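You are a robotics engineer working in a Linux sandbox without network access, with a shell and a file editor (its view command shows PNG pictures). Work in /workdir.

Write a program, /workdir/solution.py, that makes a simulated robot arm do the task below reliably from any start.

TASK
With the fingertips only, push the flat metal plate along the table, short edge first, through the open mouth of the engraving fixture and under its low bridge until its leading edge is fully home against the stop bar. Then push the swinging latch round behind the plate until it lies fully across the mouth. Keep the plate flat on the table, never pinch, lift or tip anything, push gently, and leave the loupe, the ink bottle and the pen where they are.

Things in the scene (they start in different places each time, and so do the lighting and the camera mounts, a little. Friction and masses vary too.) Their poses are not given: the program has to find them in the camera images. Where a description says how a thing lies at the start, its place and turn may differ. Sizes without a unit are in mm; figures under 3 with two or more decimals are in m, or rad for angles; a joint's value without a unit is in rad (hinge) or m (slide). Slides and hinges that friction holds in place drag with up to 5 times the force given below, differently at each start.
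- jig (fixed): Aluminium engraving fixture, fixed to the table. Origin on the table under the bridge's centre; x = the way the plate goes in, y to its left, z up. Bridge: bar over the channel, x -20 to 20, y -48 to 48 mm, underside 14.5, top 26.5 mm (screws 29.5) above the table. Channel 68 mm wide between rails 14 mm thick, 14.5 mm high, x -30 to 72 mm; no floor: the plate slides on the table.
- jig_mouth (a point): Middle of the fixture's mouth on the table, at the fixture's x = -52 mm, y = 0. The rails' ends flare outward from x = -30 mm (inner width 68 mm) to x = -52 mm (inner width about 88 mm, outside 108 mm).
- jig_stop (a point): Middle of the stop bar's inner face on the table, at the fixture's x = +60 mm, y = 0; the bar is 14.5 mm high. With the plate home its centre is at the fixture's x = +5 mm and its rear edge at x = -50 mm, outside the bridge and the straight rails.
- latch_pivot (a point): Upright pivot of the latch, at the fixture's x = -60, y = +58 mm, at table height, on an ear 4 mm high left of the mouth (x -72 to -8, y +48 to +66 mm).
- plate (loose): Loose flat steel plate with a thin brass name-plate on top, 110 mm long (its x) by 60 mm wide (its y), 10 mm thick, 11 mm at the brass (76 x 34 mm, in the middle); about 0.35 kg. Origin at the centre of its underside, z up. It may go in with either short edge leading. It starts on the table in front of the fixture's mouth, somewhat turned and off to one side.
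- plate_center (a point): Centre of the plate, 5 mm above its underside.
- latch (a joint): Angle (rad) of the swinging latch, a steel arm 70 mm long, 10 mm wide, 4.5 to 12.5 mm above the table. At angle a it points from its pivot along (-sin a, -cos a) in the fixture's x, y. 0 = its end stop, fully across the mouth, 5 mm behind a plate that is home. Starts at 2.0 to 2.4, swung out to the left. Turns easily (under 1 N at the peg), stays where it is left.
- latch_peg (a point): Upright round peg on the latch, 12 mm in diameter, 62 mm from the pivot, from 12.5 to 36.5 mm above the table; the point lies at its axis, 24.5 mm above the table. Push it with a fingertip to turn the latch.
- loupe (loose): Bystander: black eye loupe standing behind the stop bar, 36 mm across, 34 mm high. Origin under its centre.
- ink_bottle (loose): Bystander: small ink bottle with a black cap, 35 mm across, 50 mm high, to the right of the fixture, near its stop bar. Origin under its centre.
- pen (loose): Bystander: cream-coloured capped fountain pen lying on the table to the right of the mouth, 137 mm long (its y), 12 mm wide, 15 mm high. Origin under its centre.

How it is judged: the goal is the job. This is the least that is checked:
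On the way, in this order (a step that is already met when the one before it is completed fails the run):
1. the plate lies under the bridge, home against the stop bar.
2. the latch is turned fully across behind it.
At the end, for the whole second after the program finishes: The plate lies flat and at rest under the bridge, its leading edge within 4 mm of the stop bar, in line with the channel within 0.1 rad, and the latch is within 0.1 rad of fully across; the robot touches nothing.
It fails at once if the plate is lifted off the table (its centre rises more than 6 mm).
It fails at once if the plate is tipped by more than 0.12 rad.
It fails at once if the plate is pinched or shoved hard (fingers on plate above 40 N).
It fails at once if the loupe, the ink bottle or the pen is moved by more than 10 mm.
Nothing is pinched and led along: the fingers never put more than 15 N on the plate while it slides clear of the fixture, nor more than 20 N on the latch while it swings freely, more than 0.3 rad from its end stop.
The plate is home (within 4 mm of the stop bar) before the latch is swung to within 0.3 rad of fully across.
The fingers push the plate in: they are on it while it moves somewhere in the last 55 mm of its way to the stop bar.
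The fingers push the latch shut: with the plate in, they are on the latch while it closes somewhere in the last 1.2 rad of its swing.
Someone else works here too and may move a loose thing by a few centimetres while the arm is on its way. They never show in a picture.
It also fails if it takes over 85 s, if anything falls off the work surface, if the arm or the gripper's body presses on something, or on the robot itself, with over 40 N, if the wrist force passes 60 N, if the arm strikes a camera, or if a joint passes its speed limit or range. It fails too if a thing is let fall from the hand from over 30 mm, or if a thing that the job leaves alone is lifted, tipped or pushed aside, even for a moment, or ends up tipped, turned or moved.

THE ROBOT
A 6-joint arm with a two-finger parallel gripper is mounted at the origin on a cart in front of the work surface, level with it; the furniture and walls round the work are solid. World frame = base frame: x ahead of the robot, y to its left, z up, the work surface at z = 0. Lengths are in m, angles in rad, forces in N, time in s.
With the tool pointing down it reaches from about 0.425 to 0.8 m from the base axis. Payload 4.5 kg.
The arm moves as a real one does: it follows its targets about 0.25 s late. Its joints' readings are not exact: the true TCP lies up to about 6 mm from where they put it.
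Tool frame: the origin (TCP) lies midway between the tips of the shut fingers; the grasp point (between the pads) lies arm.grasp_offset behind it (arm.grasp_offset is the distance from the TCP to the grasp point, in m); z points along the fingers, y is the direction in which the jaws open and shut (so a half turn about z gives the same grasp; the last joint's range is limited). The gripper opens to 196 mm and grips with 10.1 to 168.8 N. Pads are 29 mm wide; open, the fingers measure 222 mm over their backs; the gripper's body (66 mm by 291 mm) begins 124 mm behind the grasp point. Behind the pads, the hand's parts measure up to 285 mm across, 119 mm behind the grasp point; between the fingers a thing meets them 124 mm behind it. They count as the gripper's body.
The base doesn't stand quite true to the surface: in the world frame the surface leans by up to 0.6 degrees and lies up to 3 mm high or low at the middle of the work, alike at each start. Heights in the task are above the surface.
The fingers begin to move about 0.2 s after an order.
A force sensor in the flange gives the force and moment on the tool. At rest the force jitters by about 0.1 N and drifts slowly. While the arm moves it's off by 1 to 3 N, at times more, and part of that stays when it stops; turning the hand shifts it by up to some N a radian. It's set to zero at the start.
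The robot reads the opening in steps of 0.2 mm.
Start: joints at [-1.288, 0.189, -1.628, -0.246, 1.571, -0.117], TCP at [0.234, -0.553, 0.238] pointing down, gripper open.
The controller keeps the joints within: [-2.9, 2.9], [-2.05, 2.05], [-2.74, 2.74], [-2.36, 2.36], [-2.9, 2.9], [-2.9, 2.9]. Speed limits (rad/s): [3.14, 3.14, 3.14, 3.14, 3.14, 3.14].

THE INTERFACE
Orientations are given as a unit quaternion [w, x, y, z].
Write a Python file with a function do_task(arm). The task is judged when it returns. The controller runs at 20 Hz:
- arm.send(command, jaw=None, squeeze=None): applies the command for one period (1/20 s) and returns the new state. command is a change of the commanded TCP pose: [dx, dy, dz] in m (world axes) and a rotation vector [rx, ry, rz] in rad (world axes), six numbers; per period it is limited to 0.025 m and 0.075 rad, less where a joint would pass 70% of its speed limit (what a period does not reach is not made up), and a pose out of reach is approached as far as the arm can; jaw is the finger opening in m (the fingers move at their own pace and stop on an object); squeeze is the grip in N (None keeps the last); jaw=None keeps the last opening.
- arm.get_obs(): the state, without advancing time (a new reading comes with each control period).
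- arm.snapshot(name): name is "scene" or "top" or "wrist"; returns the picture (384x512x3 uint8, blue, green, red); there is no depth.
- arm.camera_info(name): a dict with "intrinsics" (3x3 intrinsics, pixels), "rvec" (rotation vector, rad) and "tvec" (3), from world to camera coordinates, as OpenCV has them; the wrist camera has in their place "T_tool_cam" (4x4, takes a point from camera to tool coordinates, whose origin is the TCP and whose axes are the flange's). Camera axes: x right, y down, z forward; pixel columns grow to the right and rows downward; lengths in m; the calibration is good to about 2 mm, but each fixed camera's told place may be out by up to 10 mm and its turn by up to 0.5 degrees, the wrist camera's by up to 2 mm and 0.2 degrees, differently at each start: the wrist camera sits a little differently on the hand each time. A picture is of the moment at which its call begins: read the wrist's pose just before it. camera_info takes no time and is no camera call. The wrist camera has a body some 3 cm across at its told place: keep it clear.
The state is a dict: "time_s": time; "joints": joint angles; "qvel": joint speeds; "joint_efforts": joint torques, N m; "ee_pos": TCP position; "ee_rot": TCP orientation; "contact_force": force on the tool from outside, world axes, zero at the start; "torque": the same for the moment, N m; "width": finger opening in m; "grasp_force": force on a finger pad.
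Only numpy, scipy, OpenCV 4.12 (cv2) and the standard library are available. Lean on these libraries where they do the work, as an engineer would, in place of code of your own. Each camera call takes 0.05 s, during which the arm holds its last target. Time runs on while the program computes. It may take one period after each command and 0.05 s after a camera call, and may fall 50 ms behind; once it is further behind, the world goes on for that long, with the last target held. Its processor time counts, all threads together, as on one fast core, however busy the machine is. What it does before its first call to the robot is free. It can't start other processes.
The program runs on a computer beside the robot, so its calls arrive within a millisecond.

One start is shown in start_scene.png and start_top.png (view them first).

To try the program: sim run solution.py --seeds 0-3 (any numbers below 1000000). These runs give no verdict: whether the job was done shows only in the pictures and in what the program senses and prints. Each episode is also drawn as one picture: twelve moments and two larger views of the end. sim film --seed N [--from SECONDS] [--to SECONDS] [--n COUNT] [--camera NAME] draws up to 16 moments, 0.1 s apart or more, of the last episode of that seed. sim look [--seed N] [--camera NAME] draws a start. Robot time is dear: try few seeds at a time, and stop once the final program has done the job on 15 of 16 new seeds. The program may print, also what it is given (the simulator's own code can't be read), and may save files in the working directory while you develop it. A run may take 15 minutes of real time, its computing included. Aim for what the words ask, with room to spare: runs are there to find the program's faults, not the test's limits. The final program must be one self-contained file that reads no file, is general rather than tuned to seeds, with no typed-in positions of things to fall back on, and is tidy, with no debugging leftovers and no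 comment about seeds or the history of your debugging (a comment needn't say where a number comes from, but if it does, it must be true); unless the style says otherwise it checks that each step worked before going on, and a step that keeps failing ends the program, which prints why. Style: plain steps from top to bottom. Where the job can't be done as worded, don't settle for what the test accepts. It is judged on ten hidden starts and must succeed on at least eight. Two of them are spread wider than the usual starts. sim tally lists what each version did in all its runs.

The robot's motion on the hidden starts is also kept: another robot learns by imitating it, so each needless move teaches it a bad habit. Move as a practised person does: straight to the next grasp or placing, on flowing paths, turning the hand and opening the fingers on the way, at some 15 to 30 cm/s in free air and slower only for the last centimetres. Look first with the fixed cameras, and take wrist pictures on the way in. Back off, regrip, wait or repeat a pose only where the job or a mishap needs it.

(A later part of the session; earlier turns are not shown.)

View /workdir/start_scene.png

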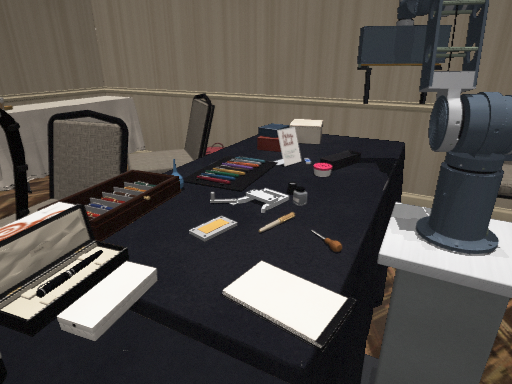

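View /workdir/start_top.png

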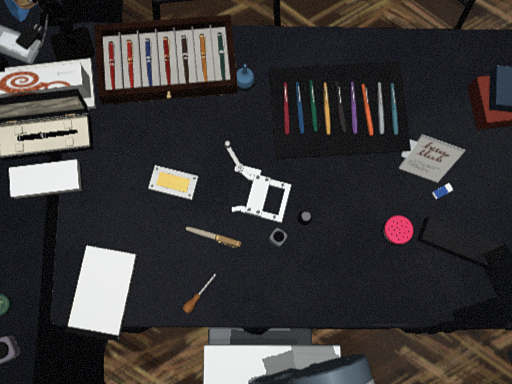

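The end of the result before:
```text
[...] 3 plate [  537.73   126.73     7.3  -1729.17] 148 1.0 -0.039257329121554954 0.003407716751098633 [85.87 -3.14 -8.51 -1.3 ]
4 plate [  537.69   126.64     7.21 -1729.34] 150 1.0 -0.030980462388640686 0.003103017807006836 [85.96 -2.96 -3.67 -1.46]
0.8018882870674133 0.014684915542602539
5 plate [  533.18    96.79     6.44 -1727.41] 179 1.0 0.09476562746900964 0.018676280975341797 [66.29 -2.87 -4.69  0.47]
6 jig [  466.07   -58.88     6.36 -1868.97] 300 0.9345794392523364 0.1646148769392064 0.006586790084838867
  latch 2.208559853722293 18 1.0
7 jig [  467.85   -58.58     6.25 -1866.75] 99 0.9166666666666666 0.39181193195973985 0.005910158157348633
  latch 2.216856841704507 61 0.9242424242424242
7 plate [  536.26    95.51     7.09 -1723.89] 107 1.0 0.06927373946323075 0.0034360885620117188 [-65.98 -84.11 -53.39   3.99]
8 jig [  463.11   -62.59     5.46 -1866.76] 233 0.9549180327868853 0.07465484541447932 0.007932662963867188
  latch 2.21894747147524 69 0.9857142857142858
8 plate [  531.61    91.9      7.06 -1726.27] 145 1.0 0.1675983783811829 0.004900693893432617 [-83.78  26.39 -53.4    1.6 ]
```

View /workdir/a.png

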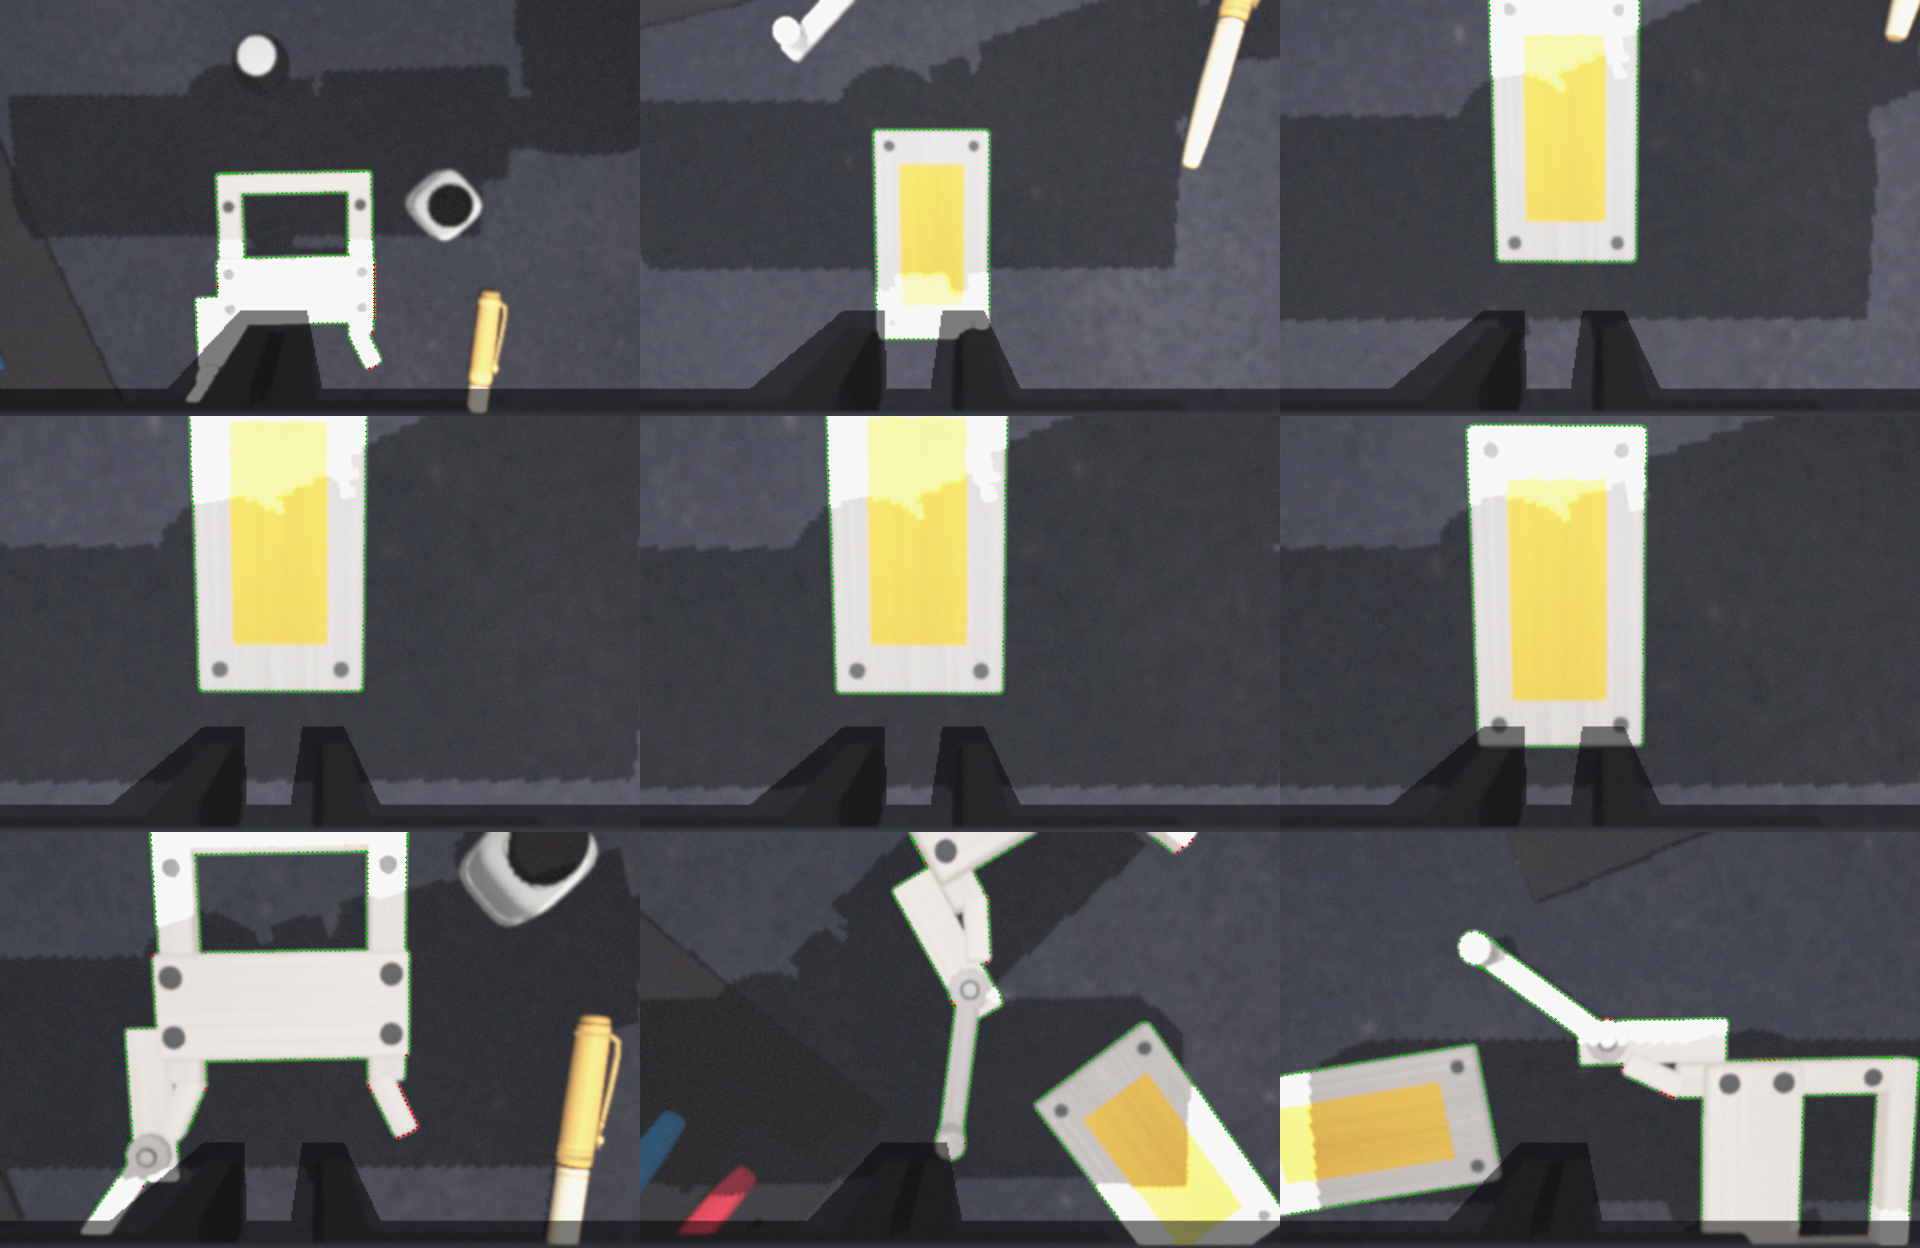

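```bash
cd /workdir; cat > mot.py <<'E'

DT=0.075
class Hand:
    def __init__(self, arm):
        self.arm = arm
        self.state = arm.get_obs()
        self.target = self.pose()
        self.velocity = np.zeros(4)
        self.jaw=None
    def pose(self):
        axes = Rotation.from_quat(np.roll(self.state["ee_rot"], -1)).as_matrix()
        return np.r_[self.state["ee_pos"], np.arctan2(axes[1, 0], axes[0, 0])]
    def move(self, velocity, dt=0.15):
        self.velocity = velocity
        step = velocity*dt/2
        for _ in range(2):
            self.state = self.arm.send(np.r_[step[:3],0,0,step[3]], jaw=self.jaw)
            self.target = self.target+step
    def look(self):
        self.state=self.arm.get_obs()
        return make_wrist(self.arm.snapshot('wrist'), self.arm.camera_info('wrist'), self.state)
    def glide(self, goal, top):
        e=goal-self.target
        d=np.hypot(*e[:2])+0.03*abs(e[3])
        e[2]=min(top,goal[2]+0.45*np.sqrt(max(d-.002,0)))-self.target[2]
        v=np.zeros(4)
        for ax,vm,a in (([0,1],.28,.45),([2],.18,.45),([3],.95,2.5)):
            n=np.linalg.norm(e[ax])+1e-9
            want=e[ax]/n*min(vm,np.sqrt(2*a*n+(a*.075)**2)-a*.075,n/.17)
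            if ax==[0,1] and d>.02: want*=np.clip((self.target[2]-goal[2]-.012)/.025,0,1)
            dv=want-self.velocity[ax]
            v[ax]=self.velocity[ax]+dv*min(1,1.6*a*.15/(np.linalg.norm(dv)+1e-9))
        self.move(v)
        return d<.003 and abs(goal[2]-self.target[2])<.001
def track(view,shape,pose):
    sl=np.array([.005,.005,.003,.05])
    p,n,q=fit(view,shape,pose,sl)
    if n>70 and q>.8: return p,n,q
    g,s=search(view,shape,pose,.06,pose[3]+np.arange(-8,9)*.07)
    p,n,q=fit(view,shape,g,sl)
    if n>70 and q>.8: return p,n,q
    return pose,0,0
E
cat vis.py mot.py > exp.py; cat >> exp.py <<'E'
def do_task(arm):
    np.set_printoptions(precision=1,suppress=True,linewidth=200)
    h=Hand(arm);i=arm.camera_info('top')
    top=View(arm.snapshot('top'),i['intrinsics'],cv2.Rodrigues(i['rvec'])[0],i['tvec'])
    jig,s=search(top,JIG,[.55,0,0],.25,np.arange(-np.pi,np.pi,.1))
    pl,s=search(top,PLATE,place(jig,[-.21,0,0]),.1,jig[3]+np.arange(-10,11)*.07)
    h.jaw=.034;first=True
    for beta,R in [(.4,1e9),(-.7,1e9),(-.55,100),(0,-100),(-.92,60),(-.4,60),(1.3,-42),(0,55)]:
        while True:
            done=h.glide(compose(pl,np.array([-.082,0,.0045,0])),.2 if first else .07)
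            if done: break
            v=h.look();pl,n,q=track(v,PLATE,pl)
            if first and n: print(round(h.state['time_s'],2),h.pose()*1000,pl*1000,n,round(q,2))
        first=False
        print('--- beta',beta,'R',R,h.state['time_s'])
        for k in range(4):
            h.move(np.r_[turn(h.target[3])@[.028,0,0],0]);v=h.look();pl,n,q=track(v,PLATE,pl)
        for k in range(14):
            u=.03 if k<10 else 0;w=u*1000/R
            h.move(np.r_[turn(h.target[3]+w*.075)@[u,u*beta-w*.067,0],w]);v=h.look();pl,n,q=track(v,PLATE,pl)
            if k%2 or k==0:print(k,relative(pl,h.pose())*1000,h.state['contact_force']@turn(h.target[3]),n)
        for k in range(2): h.move(np.r_[turn(h.target[3])@[-.03,0,.01],0])
        for k in range(3): h.move(np.r_[0,0,.1,0])
        pl[3]=wrap(pl[3]+np.pi)
E
sim run exp.py --seeds 1
```

```text
seed 1: stopped at 24.38 s: the force at the wrist passed 60 N (24.38 s)
  peaks (forces smoothed over 0.04 s; joint_speed as a share of its limit): {'wrist_N': 62.18, 'joint_speed': 0.46}
  printed:
    3.0 [  439.1   145.4   170.4 -1581.8] [  473.6   138.4     4.  -1554.5] 91 1.0
    3.15 [  448.7   178.5   148.1 -1581. ] [  472.9   138.6     6.2 -1551.6] 114 1.0
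    3.3 [  459.2   201.    123.  -1569.8] [  472.4   138.8     6.5 -1551.1] 137 1.0
    3.45 [  467.4   212.9    96.8 -1559.7] [  472.2   138.8     6.1 -1551.3] 150 1.0
    3.6 [  470.6   217.8    69.6 -1554.6] [  472.1   138.8     5.6 -1550.7] 164 1.0
    3.75 [  471.4   219.6    44.7 -1552.6] [  471.9   138.7     5.3 -1552. ] 144 1.0
    --- beta 0.4 R 1000000000.0 3.9
    0 [67.9  0.1 -5.1  0.8] [ 0.4 -1.6  0.3] 140
    1 [66.6 -0.4 -4.1 -1.4] [-0.8 -1.6 -0.1] 178
    3 [66.5 -0.6 -4.9 -0.9] [-0.4 -2.6 -0.2] 176
    5 [66.5 -0.6 -4.9 -0.9] [ 0.3 -2.2 -0.2] 176
    7 [66.4 -0.9 -4.9 -2.3] [-0.4 -2.2 -1.2] 176
    9 [66.3 -1.  -4.9 -1. ] [-1.1 -3.1  0.3] 176
    11 [66.3 -1.1 -4.9 -1. ] [-0.9 -2.6  1. ] 176
    13 [66.4 -1.2 -4.8 -1.3] [-0.9 -2.4  0.7] 176
    --- beta -0.7 R 1000000000.0 10.8
    0 [67.6  0.3 -5.1  3.9] [9.9 4.2 0.2] 154
    1 [66.4  0.1 -4.5  3. ] [ 9.1  5.1 -0.1] 175
    3 [66.9  1.  -5.2 16.6] [9.4 4.6 0.1] 176
    5 [67.4  2.1 -5.2 36.8] [10.4  5.2  0. ] 159
    7 [68.   3.4 -5.3 59.2] [10.1  4.5  1. ] 154
    9 [68.6  4.9 -5.3 84.7] [10.3  4.5  0.1] 153
    11 [ 69.1   6.   -5.3 104.7] [10.1  5.1  0.6] 151
    13 [ 69.2   6.2  -5.2 108.1] [9.7 4.8 0.8] 151
    --- beta -0.55 R 100 17.55
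    0 [68.8  0.4 -5.5  0.2] [ 0.3 -0.1  0.6] 142
    1 [66.6  1.4 -4.1 -0.7] [-0.2  0.3 -0.5] 179
    3 [66.5  1.6 -4.9 -0.7] [-0.4  0.2  0. ] 176
    5 [66.5  1.7 -4.9 -0.8] [-1.2  0.3 -0.9] 176
    7 [66.5  1.7 -4.9 -0.6] [-0.6  1.1 -1.5] 176
    9 [66.5  1.7 -4.9 -0.5] [-1.   1.   0.4] 176
    11 [66.5  1.7 -4.8 -0.1] [-0.7  1.5 -0.8] 176
    13 [66.4  1.8 -4.7 -0.1] [-1.3  1.7 -0.2] 177
seed 1 drawn, picture: /workdir/pics/film_8_1.png
1 run
```

View /workdir/pics/film_8_1.png

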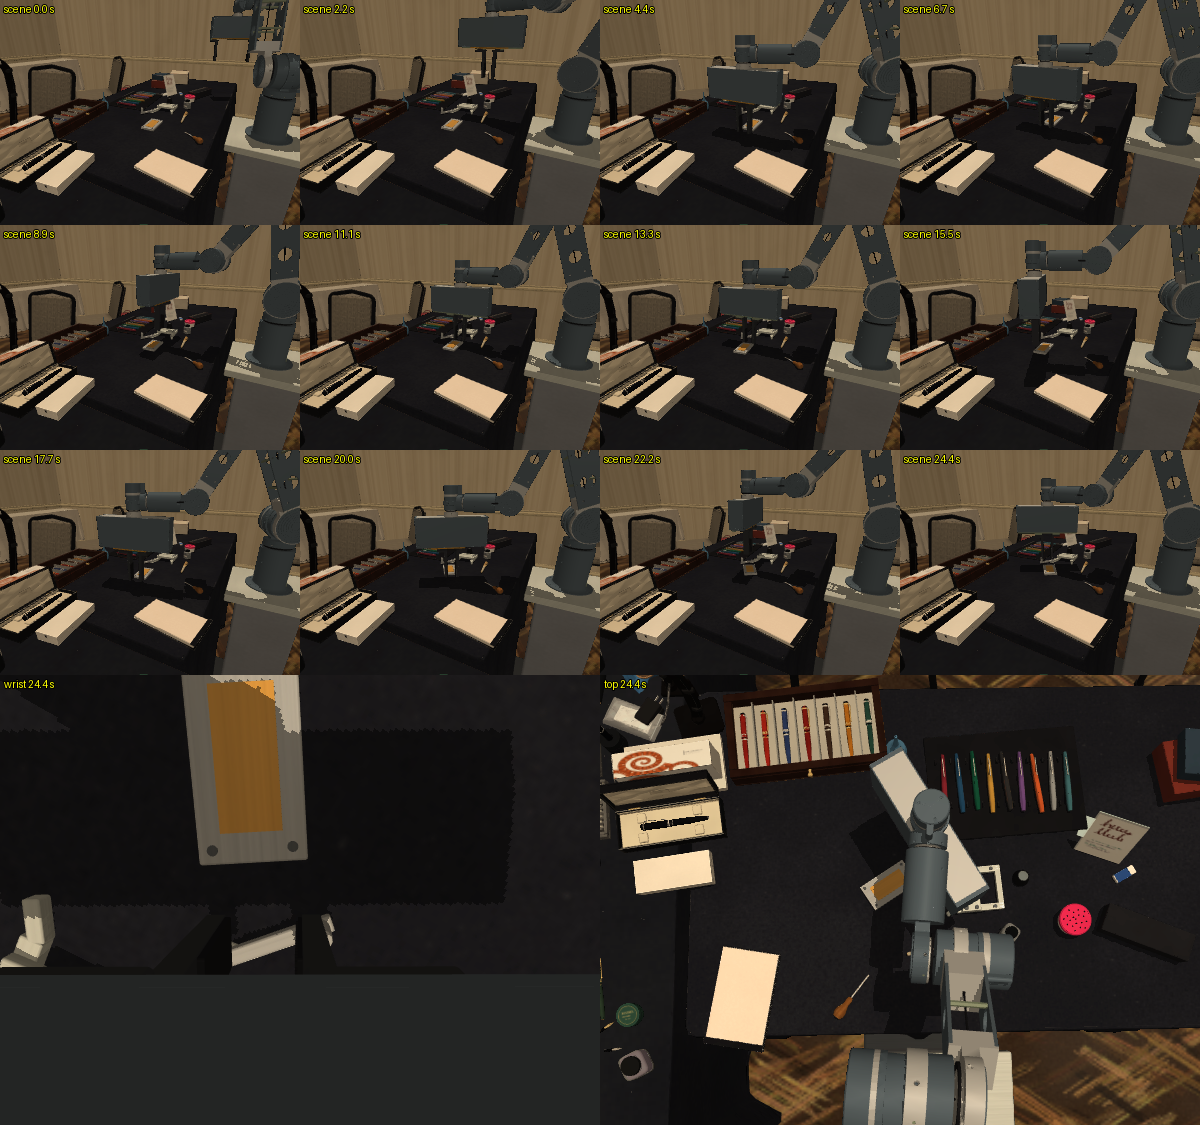

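```bash
cd /workdir; cat > solution.py <<'E'
"""Push the plate home into the engraving fixture, then swing the latch shut behind it.

The top camera finds things roughly; the wrist camera measures them on the way in and while
pushing. Two fingertips on the plate's rear edge steer it through the mouth, and the back of the
shut fingers leads the latch peg round. Both pushes end with a short creep until the stop is felt.

A pose is (x, y, z, yaw). A shape is a list of convex parts, each an array of corners.
"""
import cv2
import numpy as np
from scipy.optimize import least_squares, lsq_linear
from scipy.spatial.transform import Rotation

cv2.setNumThreads(1)
MM = 0.001


class Failure(Exception):
    """A step cannot be done; the message says why."""


# ------------------------------------------------------------------ geometry

def prism(outline, z0, z1):
    return np.array([(x, y, z) for x, y in outline for z in (z0, z1)]) * MM


def box(x0, x1, y0, y1, z0, z1):
    return prism([(x0, y0), (x1, y0), (x1, y1), (x0, y1)], z0, z1)


def post(x, radius, z0, z1):
    turns = np.arange(10) * np.pi / 5
    return prism(zip(x + radius * np.cos(turns), radius * np.sin(turns)), z0, z1)


PLATE = [box(-55, 55, -30, 30, 0, 10)]
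LATCH = [box(0, 70, -5, 5, 4.5, 12.5), post(62, 6, 12.5, 36.5), post(0, 9, 4, 14)]
JIG = [box(-20, 20, -48, 48, 14.5, 26.5),                                  # bridge
       box(60, 72, -48, 48, 0, 14.5),                                      # stop bar
       box(-72, -8, 48, 66, 0, 4),                                         # ear
       box(-30, 72, 34, 48, 0, 14.5), box(-30, 72, -48, -34, 0, 14.5),     # rails
       *(prism([(-30, 34 * s), (-52, 44 * s), (-48, 53 * s), (-26, 43 * s)], 0, 14.5)
         for s in (1, -1))]                                                # flares

HALF_LENGTH = 55 * MM           # of the plate
MOUTH_X = -52 * MM              # places in the fixture's frame
THROAT_X = -30 * MM
HOME_X = 5 * MM
PIVOT = np.array([-60, 58, 0]) * MM
PEG_RADIUS = 62 * MM

PUSH_JAW = 34 * MM              # puts the fingertips near the plate's rear corners
PUSH_HEIGHT = 4.5 * MM          # fingertips above the table
PLATE_REACH = 66.5 * MM         # TCP to the plate's centre while pushing
PEG_HEIGHT = 20 * MM            # fingertips above the table, clear of the latch arm
PEG_REACH = 16.5 * MM           # TCP to the peg's axis while pushing
LANDING_GAP = 12 * MM           # the fingers come down this far from what they will push
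HAND_ROW = 243                  # the gripper's body fills the wrist picture below this row

TICK = 0.15                     # two commands and one picture
CREEP = 5 * MM                  # per second, onto a stop
TOUCH_FORCE = 4.0
JAM_FORCE = 12.0
TRIES = 3


def wrap(angle):
    return (angle + np.pi) % (2 * np.pi) - np.pi


def turn(yaw):
    c, s = np.cos(yaw), np.sin(yaw)
    return np.array([[c, -s, 0], [s, c, 0], [0, 0, 1]])


def place(frame, points):
    return np.asarray(points) @ turn(frame[3]).T + frame[:3]


def compose(frame, pose):
    return np.r_[place(frame, pose[:3]), frame[3] + pose[3]]


def relative(pose, frame):
    return np.r_[(pose[:3] - frame[:3]) @ turn(frame[3]), wrap(pose[3] - frame[3])]


def latch_pose(jig, angle):
    """The latch's frame: origin at the pivot, x along the arm, y the way it closes."""
    return compose(jig, np.r_[PIVOT, -np.pi / 2 - angle])


def latch_angle(jig, latch):
    return wrap(jig[3] - np.pi / 2 - latch[3])


# ------------------------------------------------------------------ vision

class View:
    """A grey picture, its projection, and the pixels that the hand leaves clear."""

    def __init__(self, image, intrinsics, world_to_camera):
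        self.grey = cv2.cvtColor(image, cv2.COLOR_BGR2GRAY).astype(np.float32)
        self.matrix = intrinsics @ world_to_camera[:3]
        self.clear = np.ones(self.grey.shape, np.uint8)

    def project(self, points):
        rays = points @ self.matrix[:, :3].T + self.matrix[:, 3]
        return rays[:, :2] / rays[:, 2:]


def paint(mask, pixels, value):
    cv2.fillConvexPoly(mask, cv2.convexHull(np.int32(pixels * 16)), value, shift=4)


def sample(layer, pixels, normals, steps):
    grid = np.float32(pixels[:, None] + normals[:, None] * steps[:, None])
    return cv2.remap(layer, grid, None, cv2.INTER_LINEAR)


def search(view, shape, centre, span, yaws):
    """The best match of a bright shape on the dark cloth within span of centre, and its score (up to 1)."""
    cell = 2.5 * MM
    half = int(max(np.hypot(*part[:, :2].T).max() for part in shape) / cell) + 6
    size = 2 * (int(span / cell) + half) + 1
    corner = np.asarray(centre[:2]) - cell * (size // 2)
    plane = view.matrix @ [[cell, 0, corner[0]], [0, cell, corner[1]], [0, 0, centre[2] + 12 * MM], [0, 0, 1]]
    grey, clear = (cv2.warpPerspective(layer, plane, (size, size), flags=cv2.INTER_LINEAR | cv2.WARP_INVERSE_MAP)
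                   for layer in (view.grey, view.clear))
    if not clear.any():
        return np.r_[centre[:3], yaws[0]], 0.0
    bright = np.clip(grey / (np.median(grey[clear > 0]) + 1) - 1.5, 0, 1)
    bright[clear == 0] = 0.3
    matches = []
    for yaw in yaws:
        inside = np.zeros((2 * half + 1, 2 * half + 1), np.uint8)
        for part in shape:
            paint(inside, (part @ turn(yaw).T)[:, :2] / cell + half, 1)
        rim = cv2.dilate(inside, np.ones((9, 9), np.uint8)) - inside
        template = np.float32(inside / inside.sum() - rim / rim.sum())
        _, score, _, spot = cv2.minMaxLoc(cv2.matchTemplate(bright, template, cv2.TM_CCORR))
        matches.append((np.r_[corner + (np.array(spot) + half) * cell, centre[2], yaw], score))
    return max(matches, key=lambda match: match[1])


def outline(view, shape, pose, others, reach):
    """Points of the shape's outline with bare cloth beside them, their pixels and outward normals."""
    cloth = view.clear.copy()
    for parts, where in [(shape, pose), *others]:
        for part in parts:
            paint(cloth, view.project(place(where, part)), 0)
    points, normals = [], []
    for part in shape:
        pixels = view.project(place(pose, part))
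        hull = cv2.convexHull(np.float32(pixels), returnPoints=False)[:, 0]
        for i, j in zip(hull, np.roll(hull, -1)):
            side = pixels[j] - pixels[i]
            length = np.hypot(*side)
            count = int(np.clip(length / 3, 1, 100))
            points.append(part[i] + (np.arange(count)[:, None] + 0.5) / count * (part[j] - part[i]))
            normals.append(np.tile([side[1] / length, -side[0] / length], (count, 1)))
    points, normals = np.vstack(points), np.vstack(normals)
    pixels = view.project(place(pose, points))
    keep = sample(cloth, pixels, normals, np.arange(2, reach + 2)).all(1)
    keep &= sample(view.clear, pixels, normals, np.arange(-3, 2)).all(1)
    return points[keep], pixels[keep], normals[keep]


def find_edges(view, pixels, normals, reach):
    """The strongest bright-to-dark step along each normal, and whether it is a clear one."""
    steps = np.arange(-reach - 2, reach + 2.1, 0.5)
    profile = sample(view.grey, pixels, normals, steps)
    contrast = (profile[:, 2:-6] + 10) / (profile[:, 6:-2] + 10)
    window = contrast.argmax(1)[:, None] + np.arange(8)
    drop = np.take_along_axis(np.maximum(-np.diff(profile), 0), window, 1) ** 2 + 1e-6
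    offset = (drop * (steps[window] + 0.25)).sum(1) / drop.sum(1)
    return pixels + normals * offset[:, None], contrast.max(1) > 1.3


def fit(view, shape, guess, slack, others=(), reaches=(8, 3), least=15, share=0.7):
    """Fit the shape's outline to the picture; slack is how far each part of the guess may be out.

    Gives None unless `least` outline points, and `share` of those in view, lie on an edge.
    """
    scale = np.r_[slack, 0.5]       # the fifth unknown is how far glare swells the outline, in pixels
    change = np.zeros(5)

    def misses(change):
        shift = change * scale
        return ((view.project(place(guess + shift[:4], points)) - edges) * normals).sum(1) + shift[4]

    for reach in reaches:
        points, pixels, normals = outline(view, shape, guess + (change * scale)[:4], others, reach)
        if len(points) < least:
            return None
        edges, found = find_edges(view, pixels, normals, reach)
        change = least_squares(lambda c: np.r_[np.arcsinh(2 * misses(c)[found]) / 2, c], change,
                               method="lm", max_nfev=40, xtol=1e-3, ftol=1e-3).x
    agree = found & (np.abs(misses(change)) < 1.2)
    if agree.sum() < least or agree.mean() < share:
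        return None
    return guess + (change * scale)[:4]


class Scene:
    """Where the fixture, the plate and the latch are believed to be."""

    def __init__(self, view):
        """Find all three, roughly, in the top camera's picture."""
        jig, score = search(view, JIG, [0.55, 0, 0], 0.28, np.arange(-np.pi, np.pi, 0.1))
        if score < 0.45:
            raise Failure("the top camera does not show the fixture")
        self.jig, _ = search(view, JIG, jig, 0.01, jig[3] + np.linspace(-0.08, 0.08, 9))
        self.plate, score = search(view, PLATE, place(self.jig, [-0.22, 0, 0]), 0.11,
                                   self.jig[3] + np.linspace(-0.9, 0.9, 31))
        if score < 0.55:
            raise Failure("the top camera does not show the plate in front of the fixture")
        latch, _ = search(view, LATCH, place(self.jig, PIVOT), 3 * MM,
                          [latch_pose(self.jig, a)[3] for a in np.arange(1.6, 2.8, 0.04)])
        self.angle = latch_angle(self.jig, latch)

    def besides(self, shape):
        things = [(JIG, self.jig), (PLATE, self.plate), (LATCH, latch_pose(self.jig, self.angle))]
        return [thing for thing in things if thing[0] is not shape]

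    def sight_jig(self, view):
        """Measure the fixture from the air. True if it was seen."""
        guess, score = search(view, JIG, self.jig, 0.035, self.jig[3] + np.array([-0.04, 0, 0.04]))
        if score < 0.4:
            return False
        pose = fit(view, JIG, guess, [5 * MM, 5 * MM, 5 * MM, 0.05],
                   [(LATCH, latch_pose(guess, self.angle))], reaches=(5, 3), least=110)
        if pose is not None:
            self.jig = pose
        return pose is not None

    def sight_plate(self, view):
        """Measure the plate from the air, also if it has been moved. True if it was seen."""
        slack = [5 * MM, 5 * MM, 4 * MM, 0.05]
        pose = fit(view, PLATE, self.plate, slack, self.besides(PLATE), least=50, share=0.92)
        if pose is None:
            guess, score = search(view, PLATE, self.plate, 0.08, self.plate[3] + np.linspace(-0.7, 0.7, 21))
            if score > 0.45:
                pose = fit(view, PLATE, guess, slack, self.besides(PLATE), least=60, share=0.8)
        if pose is not None:
            self.plate = pose
        return pose is not None

    def follow(self, view):
        """Refine all three from close by. Gives whether the plate and the latch were seen."""
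        jig = fit(view, JIG, self.jig, [1 * MM, 1 * MM, 0.2 * MM, 0.002], self.besides(JIG), (6, 3), least=30)
        if jig is not None:
            self.jig = jig
        plate = fit(view, PLATE, self.plate, [3 * MM, 3 * MM, 0.3 * MM, 0.03], self.besides(PLATE), (4, 3))
        if plate is not None:
            self.plate = plate
        latch = fit(view, LATCH, latch_pose(self.jig, self.angle), [0.3 * MM, 0.3 * MM, 0.1 * MM, 0.1],
                    self.besides(LATCH), least=20)
        if latch is not None:
            self.angle = latch_angle(self.jig, latch)
        return plate is not None, latch is not None

    def plate_gap(self):
        """From the plate's leading edge to the stop bar."""
        return HOME_X - relative(self.plate, self.jig)[0]


def top_view(arm):
    info = arm.camera_info("top")
    return View(arm.snapshot("top"), info["intrinsics"], np.c_[cv2.Rodrigues(info["rvec"])[0], info["tvec"]])


# ------------------------------------------------------------------ motion

class Hand:
    """The hand, pointing down. `target` is the commanded pose, which `pose` follows with a lag."""

    def __init__(self, arm):
        self.arm = arm
        self.state = arm.get_obs()
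        self.target = self.pose
        self.velocity = np.zeros(4)
        self.jaw = PUSH_JAW

    @property
    def axes(self):
        return Rotation.from_quat(np.roll(self.state["ee_rot"], -1)).as_matrix()

    @property
    def pose(self):
        axes = self.axes
        return np.r_[self.state["ee_pos"], np.arctan2(axes[1, 0], axes[0, 0])]

    @property
    def force(self):
        return np.array(self.state["contact_force"])

    def look(self):
        """Take a wrist picture, with the gripper masked out."""
        self.state = self.arm.get_obs()
        info = self.arm.camera_info("wrist")
        tool = np.r_[np.c_[self.axes, self.state["ee_pos"]], [[0, 0, 0, 1]]]
        view = View(self.arm.snapshot("wrist"), info["intrinsics"], np.linalg.inv(tool @ info["T_tool_cam"]))
        view.clear[HAND_ROW:] = 0
        gap = self.state["width"] / 2 / MM
        for s in (1, -1):
            finger = np.r_[box(-14, 14, s * (gap - 3), s * (gap + 12), 0, 0),
                           box(-17, 17, s * (gap - 3), s * (gap + 19), -110, -110)]
            paint(view.clear, view.project(finger @ tool[:3, :3].T + tool[:3, 3]), 0)
        return view

    def send(self, step):
        self.state = self.arm.send(np.r_[step[:3], 0, 0, step[3]], jaw=self.jaw)
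        self.target = self.target + step

    def move(self, velocity):
        """Move for one tick and return the wrist picture that ends it."""
        self.velocity = velocity
        self.send(velocity * TICK / 2)
        self.send(velocity * TICK / 2)
        return self.look()

    def move_to(self, pose):
        """Move to a pose that is one tick away."""
        return self.move((pose - self.target) / TICK)

    def distance(self, goal):
        """How far the target is from standing over the goal, counting the turn that is left."""
        return np.hypot(*(goal - self.target)[:2]) + 0.03 * abs(goal[3] - self.target[3])

    def reached(self, goal):
        return self.distance(goal) < 3 * MM and abs(goal[2] - self.target[2]) < 1 * MM

    def glide(self, goal, ceiling):
        """One tick of a flowing path: up to the ceiling, across, and steeply down onto the goal."""
        distance = self.distance(goal)
        error = goal - self.target
        error[2] = min(ceiling, goal[2] + 0.45 * np.sqrt(max(distance - 2 * MM, 0))) - self.target[2]
        headroom = 1 if distance < 0.02 else np.clip((self.target[2] - ceiling + 0.04) / 0.025, 0, 1)
        headroom = max(headroom, self.target[2] - goal[2] > 0.04)
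        velocity = self.velocity.copy()
        for axes, top_speed, accel in (([0, 1], 0.28 * headroom, 0.45), ([2], 0.18, 0.45), ([3], 0.95, 2.5)):
            left = np.linalg.norm(error[axes]) + 1e-9
            change = error[axes] / left * min(top_speed, braking_speed(left, accel)) - velocity[axes]
            velocity[axes] += change * min(1, 1.6 * accel * TICK / (np.linalg.norm(change) + 1e-9))
        return self.move(velocity)

    def creep(self, direction, limit):
        """Creep along direction until a stop is felt, then ease off it. True if it was felt within limit."""
        forces = []
        felt = False
        for _ in range(int(limit / CREEP * 20)):
            self.send(np.r_[direction * CREEP / 20, 0])
            forces.append(-self.force @ direction)
            felt = forces[-1] - np.median(forces[-12:]) > TOUCH_FORCE
            if felt:
                break
        self.back_off(direction)
        return felt

    def back_off(self, direction):
        """Draw the fingers back from what they touch, curving upward."""
        lag = max((self.target - self.pose)[:3] @ direction, 0)
        for back, up in ((lag + 2 * MM, 0), (2.5 * MM, 0), (2 * MM, 1 * MM), (1.5 * MM, 2.5 * MM)):
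            step = np.r_[-direction * back + [0, 0, up], 0]
            self.send(step)
        self.velocity = step * 20


def braking_speed(distance, accel):
    """The speed for this tick from which a stop can be made within distance."""
    half = accel * TICK / 2
    return min(np.sqrt(2 * accel * max(distance, 0) + half ** 2) - half, max(distance, 0) / (1.15 * TICK))


def steer(nose):
    """Plan the plate's way into the channel from the pose of its leading edge in the fixture's frame.

    The unknowns are how far the leading edge and the centre drift sideways per unit of travel. The
    first is bounded by the fingertips' spread, the second by their friction; within these bounds
    the plate stays square on the fingers. Gives the first drift and curvature, and the leading
    edge's offset on reaching the mouth.
    """
    count = 14
    step = max(0.03 - nose[0], 0.06) / count
    xs = nose[0] + step * np.arange(1, count + 1)
    total = np.tril(np.ones((count, count))) * step
    bend = np.c_[np.eye(count), -np.eye(count)] / HALF_LENGTH
    yaw = total @ bend
    side = total @ (np.eye(count, 2 * count) + yaw - bend * step / 2)
    free_side = nose[1] + (xs - nose[0]) * np.tan(nose[3])
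    side_weight = np.interp(xs, [MOUTH_X - 0.02, MOUTH_X, THROAT_X], [0, 1 / (6 * MM), 1 / (2 * MM)])
    yaw_weight = np.interp(xs, [MOUTH_X, THROAT_X, 0], [1 / 0.6, 1 / 0.15, 1 / 0.04])
    bound = np.repeat([0.35, 0.8], count)
    drift = lsq_linear(np.r_[side * side_weight[:, None], yaw * yaw_weight[:, None], np.diag(1 / bound)],
                       np.r_[-free_side * side_weight, -nose[3] * yaw_weight, np.zeros(2 * count)],
                       (-bound, bound), method="bvls").x
    return drift[0], (bend @ drift)[0], np.interp(MOUTH_X, np.r_[nose[0], xs], np.r_[nose[1], free_side + side @ drift])


# ------------------------------------------------------------------ the steps

def ticks(seconds):
    return range(int(seconds / TICK))


def behind_plate(scene):
    return compose(scene.plate, [-PLATE_REACH - LANDING_GAP, 0, PUSH_HEIGHT, 0])


def fly_over_fixture(hand, scene):
    """Head for the plate and measure the fixture in passing; turn back for it only if it was missed."""
    seen = passed = False
    for _ in ticks(12):
        passed = passed or relative(hand.pose, scene.jig)[0] < -0.07
        if passed and seen:
            return
        goal = compose(scene.jig, [-0.04, 0, 0.14, 0]) if passed else behind_plate(scene)
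        view = hand.glide(goal, ceiling=0.2)
        seen = scene.sight_jig(view) or seen
    raise Failure("the wrist camera does not show the fixture")


def land_behind_plate(hand, scene):
    """Come down behind the plate's rear edge, but only while the plate is in sight."""
    seen = True
    for _ in ticks(10):
        goal = behind_plate(scene) if seen else compose(scene.plate, [-0.05, 0, 0.12, 0])
        if seen and hand.reached(goal):
            return
        near = hand.distance(goal) < 0.02
        seen = scene.sight_plate(hand.glide(goal, ceiling=0.2)) or (seen and not near)
    raise Failure("the wrist camera does not show the plate")


def push_plate(hand, scene):
    """Steer the plate into the channel and onto the stop bar. Gives what went wrong, or None."""
    scene.jig[2] = scene.plate[2]
    held = relative(scene.plate, hand.target)
    held[0], held[3] = PLATE_REACH, 0
    slack = relative(scene.plate, hand.target)[0] - PLATE_REACH
    rest, lift, speed, unseen = hand.force, 0, 0.02, 0
    for _ in ticks(15):
        forward = turn(hand.target[3])[:, 0]
        nose = compose(hand.target, [held[0] + HALF_LENGTH, held[1], 0, 0])
        nose_in_jig = relative(nose, scene.jig)
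        left = HOME_X + HALF_LENGTH - nose_in_jig[0] - 1.5 * MM
        if left < 0.5 * MM:
            return None if hand.creep(forward, 7 * MM) else "the stop bar was not felt"

        drift, curvature, miss = steer(nose_in_jig) if slack < 1 * MM else (0, 0, 0)
        if abs(miss) > 11 * MM and -0.025 < nose_in_jig[0] - MOUTH_X < 0:
            hand.back_off(forward)
            return "the plate would miss the mouth"
        swing = np.hypot(1, drift - curvature * (held[0] + HALF_LENGTH))
        speed = min(speed + 0.015, 0.07, 0.11 / swing, braking_speed(left, 0.08))
        travel = speed * TICK
        slack -= travel
        nose = compose(nose, [travel, travel * (drift + curvature * travel / 2), 0, curvature * travel])
        pose = compose(nose, [-held[0] - HALF_LENGTH, -held[1], 0, 0])
        pose[2] = scene.plate[2] + PUSH_HEIGHT + lift
        view = hand.move_to(pose)

        on_fingers = relative(scene.plate, hand.pose)[0] < held[0]
        if on_fingers:
            scene.plate = np.r_[compose(hand.pose, held)[:2], scene.plate[2], hand.pose[3] + held[3]]
        seen, _ = scene.follow(view)
        unseen = 0 if seen else unseen + 1
        if seen and on_fingers:
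            held = relative(scene.plate, hand.pose)

        load = hand.force - rest
        rest = rest + 0.15 * load * [1, 1, 0]
        if load[2] > TOUCH_FORCE:
            lift += 1 * MM
        trouble = ("the plate is stuck" if -load @ forward > JAM_FORCE else
                   "the plate slipped off the fingers" if abs(held[1]) > 12 * MM or abs(held[3]) > 0.2 else
                   "the plate went out of sight" if unseen > 5 and nose_in_jig[0] < THROAT_X else None)
        if trouble:
            hand.back_off(forward)
            return trouble
    return "the push took too long"


def rise(hand, scene, height):
    """Lift the fingers to a height above the table, looking on the way. Gives whether plate and latch were seen."""
    goal = np.r_[hand.target[:2], scene.jig[2] + height + 0.015, hand.target[3]]
    while True:
        seen = scene.follow(hand.glide(goal, ceiling=goal[2]))
        if hand.target[2] > scene.jig[2] + height:
            return seen


def plate_fault(scene):
    if scene.plate_gap() > 2.5 * MM:
        return f"the plate is {scene.plate_gap() / MM:.1f} mm short of the stop bar"
    if abs(relative(scene.plate, scene.jig)[3]) > 0.08:
        return "the plate lies askew in the channel"
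    return None


def at_peg(hand, scene, angle):
    """The pose that has the back of the fingers on the peg, as square to it as the last joint allows."""
    pose = compose(latch_pose(scene.jig, angle), [PEG_RADIUS, -PEG_REACH, PEG_HEIGHT, np.pi])
    pose[3] = max(pose[3], hand.pose[3] + hand.state["joints"][5] - 2.7)
    return pose


def land_behind_peg(hand, scene):
    """Hop over the latch, shutting the fingers, and come down on the peg's far side."""
    hand.jaw = 0
    for _ in ticks(8):
        goal = at_peg(hand, scene, scene.angle + LANDING_GAP / PEG_RADIUS)
        if hand.reached(goal):
            return
        scene.follow(hand.glide(goal, ceiling=scene.jig[2] + 0.06))
    raise Failure("the hand did not get behind the latch peg")


def swing_latch(hand, scene):
    """Lead the peg round its arc and onto the end stop. Gives what went wrong, or None."""
    angle = scene.angle + LANDING_GAP / PEG_RADIUS
    lead, rate, rest = 0, 0.2, hand.force
    for _ in ticks(10):
        forward = turn(latch_pose(scene.jig, angle)[3])[:, 1]
        left = angle - lead - 0.025
        if left < 0.008:
            return None if hand.creep(forward, 7 * MM) else "the latch's end stop was not felt"
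        rate = min(rate + 0.25, 0.9, braking_speed(left, 1.3))
        angle -= rate * TICK
        view = hand.move_to(at_peg(hand, scene, angle))

        x, y = relative(hand.pose, scene.jig)[:2] - PIVOT[:2]
        hand_angle = np.arctan2(-x, -y) - np.arctan2(PEG_REACH, PEG_RADIUS)
        on_peg = hand_angle - lead < scene.angle
        if on_peg:
            scene.angle = hand_angle - lead
        _, seen = scene.follow(view)
        if seen and on_peg:
            lead = hand_angle - scene.angle

        load = hand.force - rest
        rest = rest + 0.5 * load
        trouble = ("the latch is stuck" if np.linalg.norm(load) > JAM_FORCE else
                   "the peg slipped off the fingers" if abs(lead) > 0.15 else None)
        if trouble:
            hand.back_off(forward)
            return trouble
    return "the swing took too long"


def seat_plate(hand, scene):
    for _ in range(TRIES):
        land_behind_plate(hand, scene)
        trouble = push_plate(hand, scene)
        seen, _ = rise(hand, scene, 0.02)
        fault = plate_fault(scene) if seen or not trouble else "the plate is not seen"
        if not fault:
            return
        print("Plate not home:", trouble or fault)
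    raise Failure("the plate does not go home")


def shut_latch(hand, scene):
    for _ in range(TRIES):
        land_behind_peg(hand, scene)
        trouble = swing_latch(hand, scene)
        _, seen = rise(hand, scene, 0.055)
        if (seen or not trouble) and scene.angle < 0.06:
            return
        print("Latch not shut:", trouble or f"it stands at {scene.angle:.2f} rad")
    raise Failure("the latch does not shut")


def do_task(arm):
    try:
        scene = Scene(top_view(arm))
        hand = Hand(arm)
        fly_over_fixture(hand, scene)
        seat_plate(hand, scene)
        shut_latch(hand, scene)
        fault = plate_fault(scene)
        if fault:
            raise Failure(fault)
        print(f"Done: plate {scene.plate_gap() / MM:.1f} mm from the stop bar, latch at {scene.angle:.3f} rad.")
    except Failure as failure:
        print("Stopped:", failure)
E
cat > harness.py <<'E'

# ---- development harness
import pickle, os, sys, time as _t
_do=do_task; LOG=[]; EV=[]; PICS=[]; CUR={}
class _Arm:
    def __init__(s,a): s.a=a
    def __getattr__(s,n): return getattr(s.a,n)
    def send(s,c,**k):
        o=s.a.send(c,**k); LOG.append((o,np.array(c),sys._getframe(2).f_code.co_name,CUR.get('ph'))); return o
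    def snapshot(s,n):
        o=s.a.get_obs(); im=s.a.snapshot(n); PICS.append((n,o,im,s.a.camera_info(n))); return im
def _wrapm(name):
    f=getattr(Scene,name)
    def g(self,view):
        j0=self.jig.copy() if hasattr(self,'jig') else None
        r=f(self,view); CUR['scene']=self
        EV.append((name,CUR.get('ph'),len(PICS)-1,r,self.jig.copy(),self.plate.copy(),self.angle)); return r
    setattr(Scene,name,g)
for _n in ('__init__','sight_jig','sight_plate','follow'): _wrapm(_n)
def _wrapf(name):
    f=globals()[name]
    def g(*a):
        CUR['ph']=name; return f(*a)
    globals()[name]=g
for _n in ('fly_over_fixture','land_behind_plate','push_plate','rise','land_behind_peg','swing_latch'): _wrapf(_n)
def do_task(arm):
    try: _do(_Arm(arm))
    finally:
        fn='/workdir/d/r_%d_%d.pkl'%(_t.time()%1e6,os.getpid()); pickle.dump((LOG,EV,PICS),open(fn,'wb')); print(fn)
        np.set_printoptions(precision=1,suppress=True)
        e0=EV[0]; e1=[e for e in EV if e[1]=='land_behind_plate'] or [e0]
        print('top rel',relative(e0[5],e0[4])*1000,'wrist rel',relative(e1[-1][5],e1[-1][4])*1000,'jig',e1[-1][4]*1000)
        for ph in ('push_plate','swing_latch'):
            F=np.array([l[0]['contact_force'] for l in LOG if l[3]==ph])
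            if len(F)>9: print(ph,'n',len(F),'max jump',np.linalg.norm(F[6:]-F[:-6],axis=1).max().round(1),'fz',F[:,2].min().round(1),F[:,2].max().round(1))
        print('j6 max %.2f j3 min %.2f'%(max(l[0]['joints'][5] for l in LOG),min(l[0]['joints'][2] for l in LOG)))
E
cat > show.py <<'E'
import sys,pickle,glob
from solution import *
np.set_printoptions(precision=1,suppress=True,linewidth=220)
fn=sys.argv[1] if len(sys.argv)>1 else sorted(glob.glob('d/r_*'))[-1]
LOG,EV,PICS=pickle.load(open(fn,'rb'))
def pose(o):
    a=Rotation.from_quat(np.roll(o['ee_rot'],-1)).as_matrix(); return np.r_[o['ee_pos'],np.arctan2(a[1,0],a[0,0])]
for n,ph,k,r,j,p,a in EV:
    o=PICS[k][1];h=pose(o)
    print(k,'%.2f'%o['time_s'],(ph or '')[:16],r,'jig',j*1000,'p/j',relative(p,j)*1000,'h/j',relative(h,j)*1000,'p/h',relative(p,h)*1000 if ph and 'plate' in ph else '','a %.3f'%a,o['contact_force']@turn(j[3]))
for o,c,f,ph in LOG:
    if f in('creep','back_off'): print('%.2f'%o['time_s'],f,relative(pose(o),j)*1000,o['contact_force']@turn(j[3]))
E
cat solution.py harness.py > dev.py; sim run dev.py --seeds 0; python3 show.py
```

```text
seed 0: stopped at 18.65 s: the program stopped with an error, or used up its computing time (18.65 s, 0.1 s of it while the program computed)
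  peaks (forces smoothed over 0.04 s; joint_speed as a share of its limit): {'wrist_N': 6.23, 'joint_speed': 0.4}
  printed:
    Traceback (most recent call last):
      File "/workdir/dev.py", line 617, in do_task
        fn='/workdir/d/r_%d_%d.pkl'%(_t.time()%1e6,os.getpid()); pickle.dump((LOG,EV,PICS),open(fn,'wb')); print(fn)
                                                                 ~~~~~~~~~~~^^^^^^^^^^^^^^^^^^^^^^^^^^^^^
    OSError: [Errno 27] File too large
    Plate not home: the plate is 6.0 mm short of the stop bar
    Stopped: the wrist camera does not show the plate
seed 0 drawn, picture: /workdir/pics/film_9_0.png
1 run
Traceback (most recent call last):
  File "/workdir/show.py", line 5, in <module>
    LOG,EV,PICS=pickle.load(open(fn,'rb'))
                ~~~~~~~~~~~^^^^^^^^^^^^^^^
_pickle.UnpicklingError: pickle data was truncated
```

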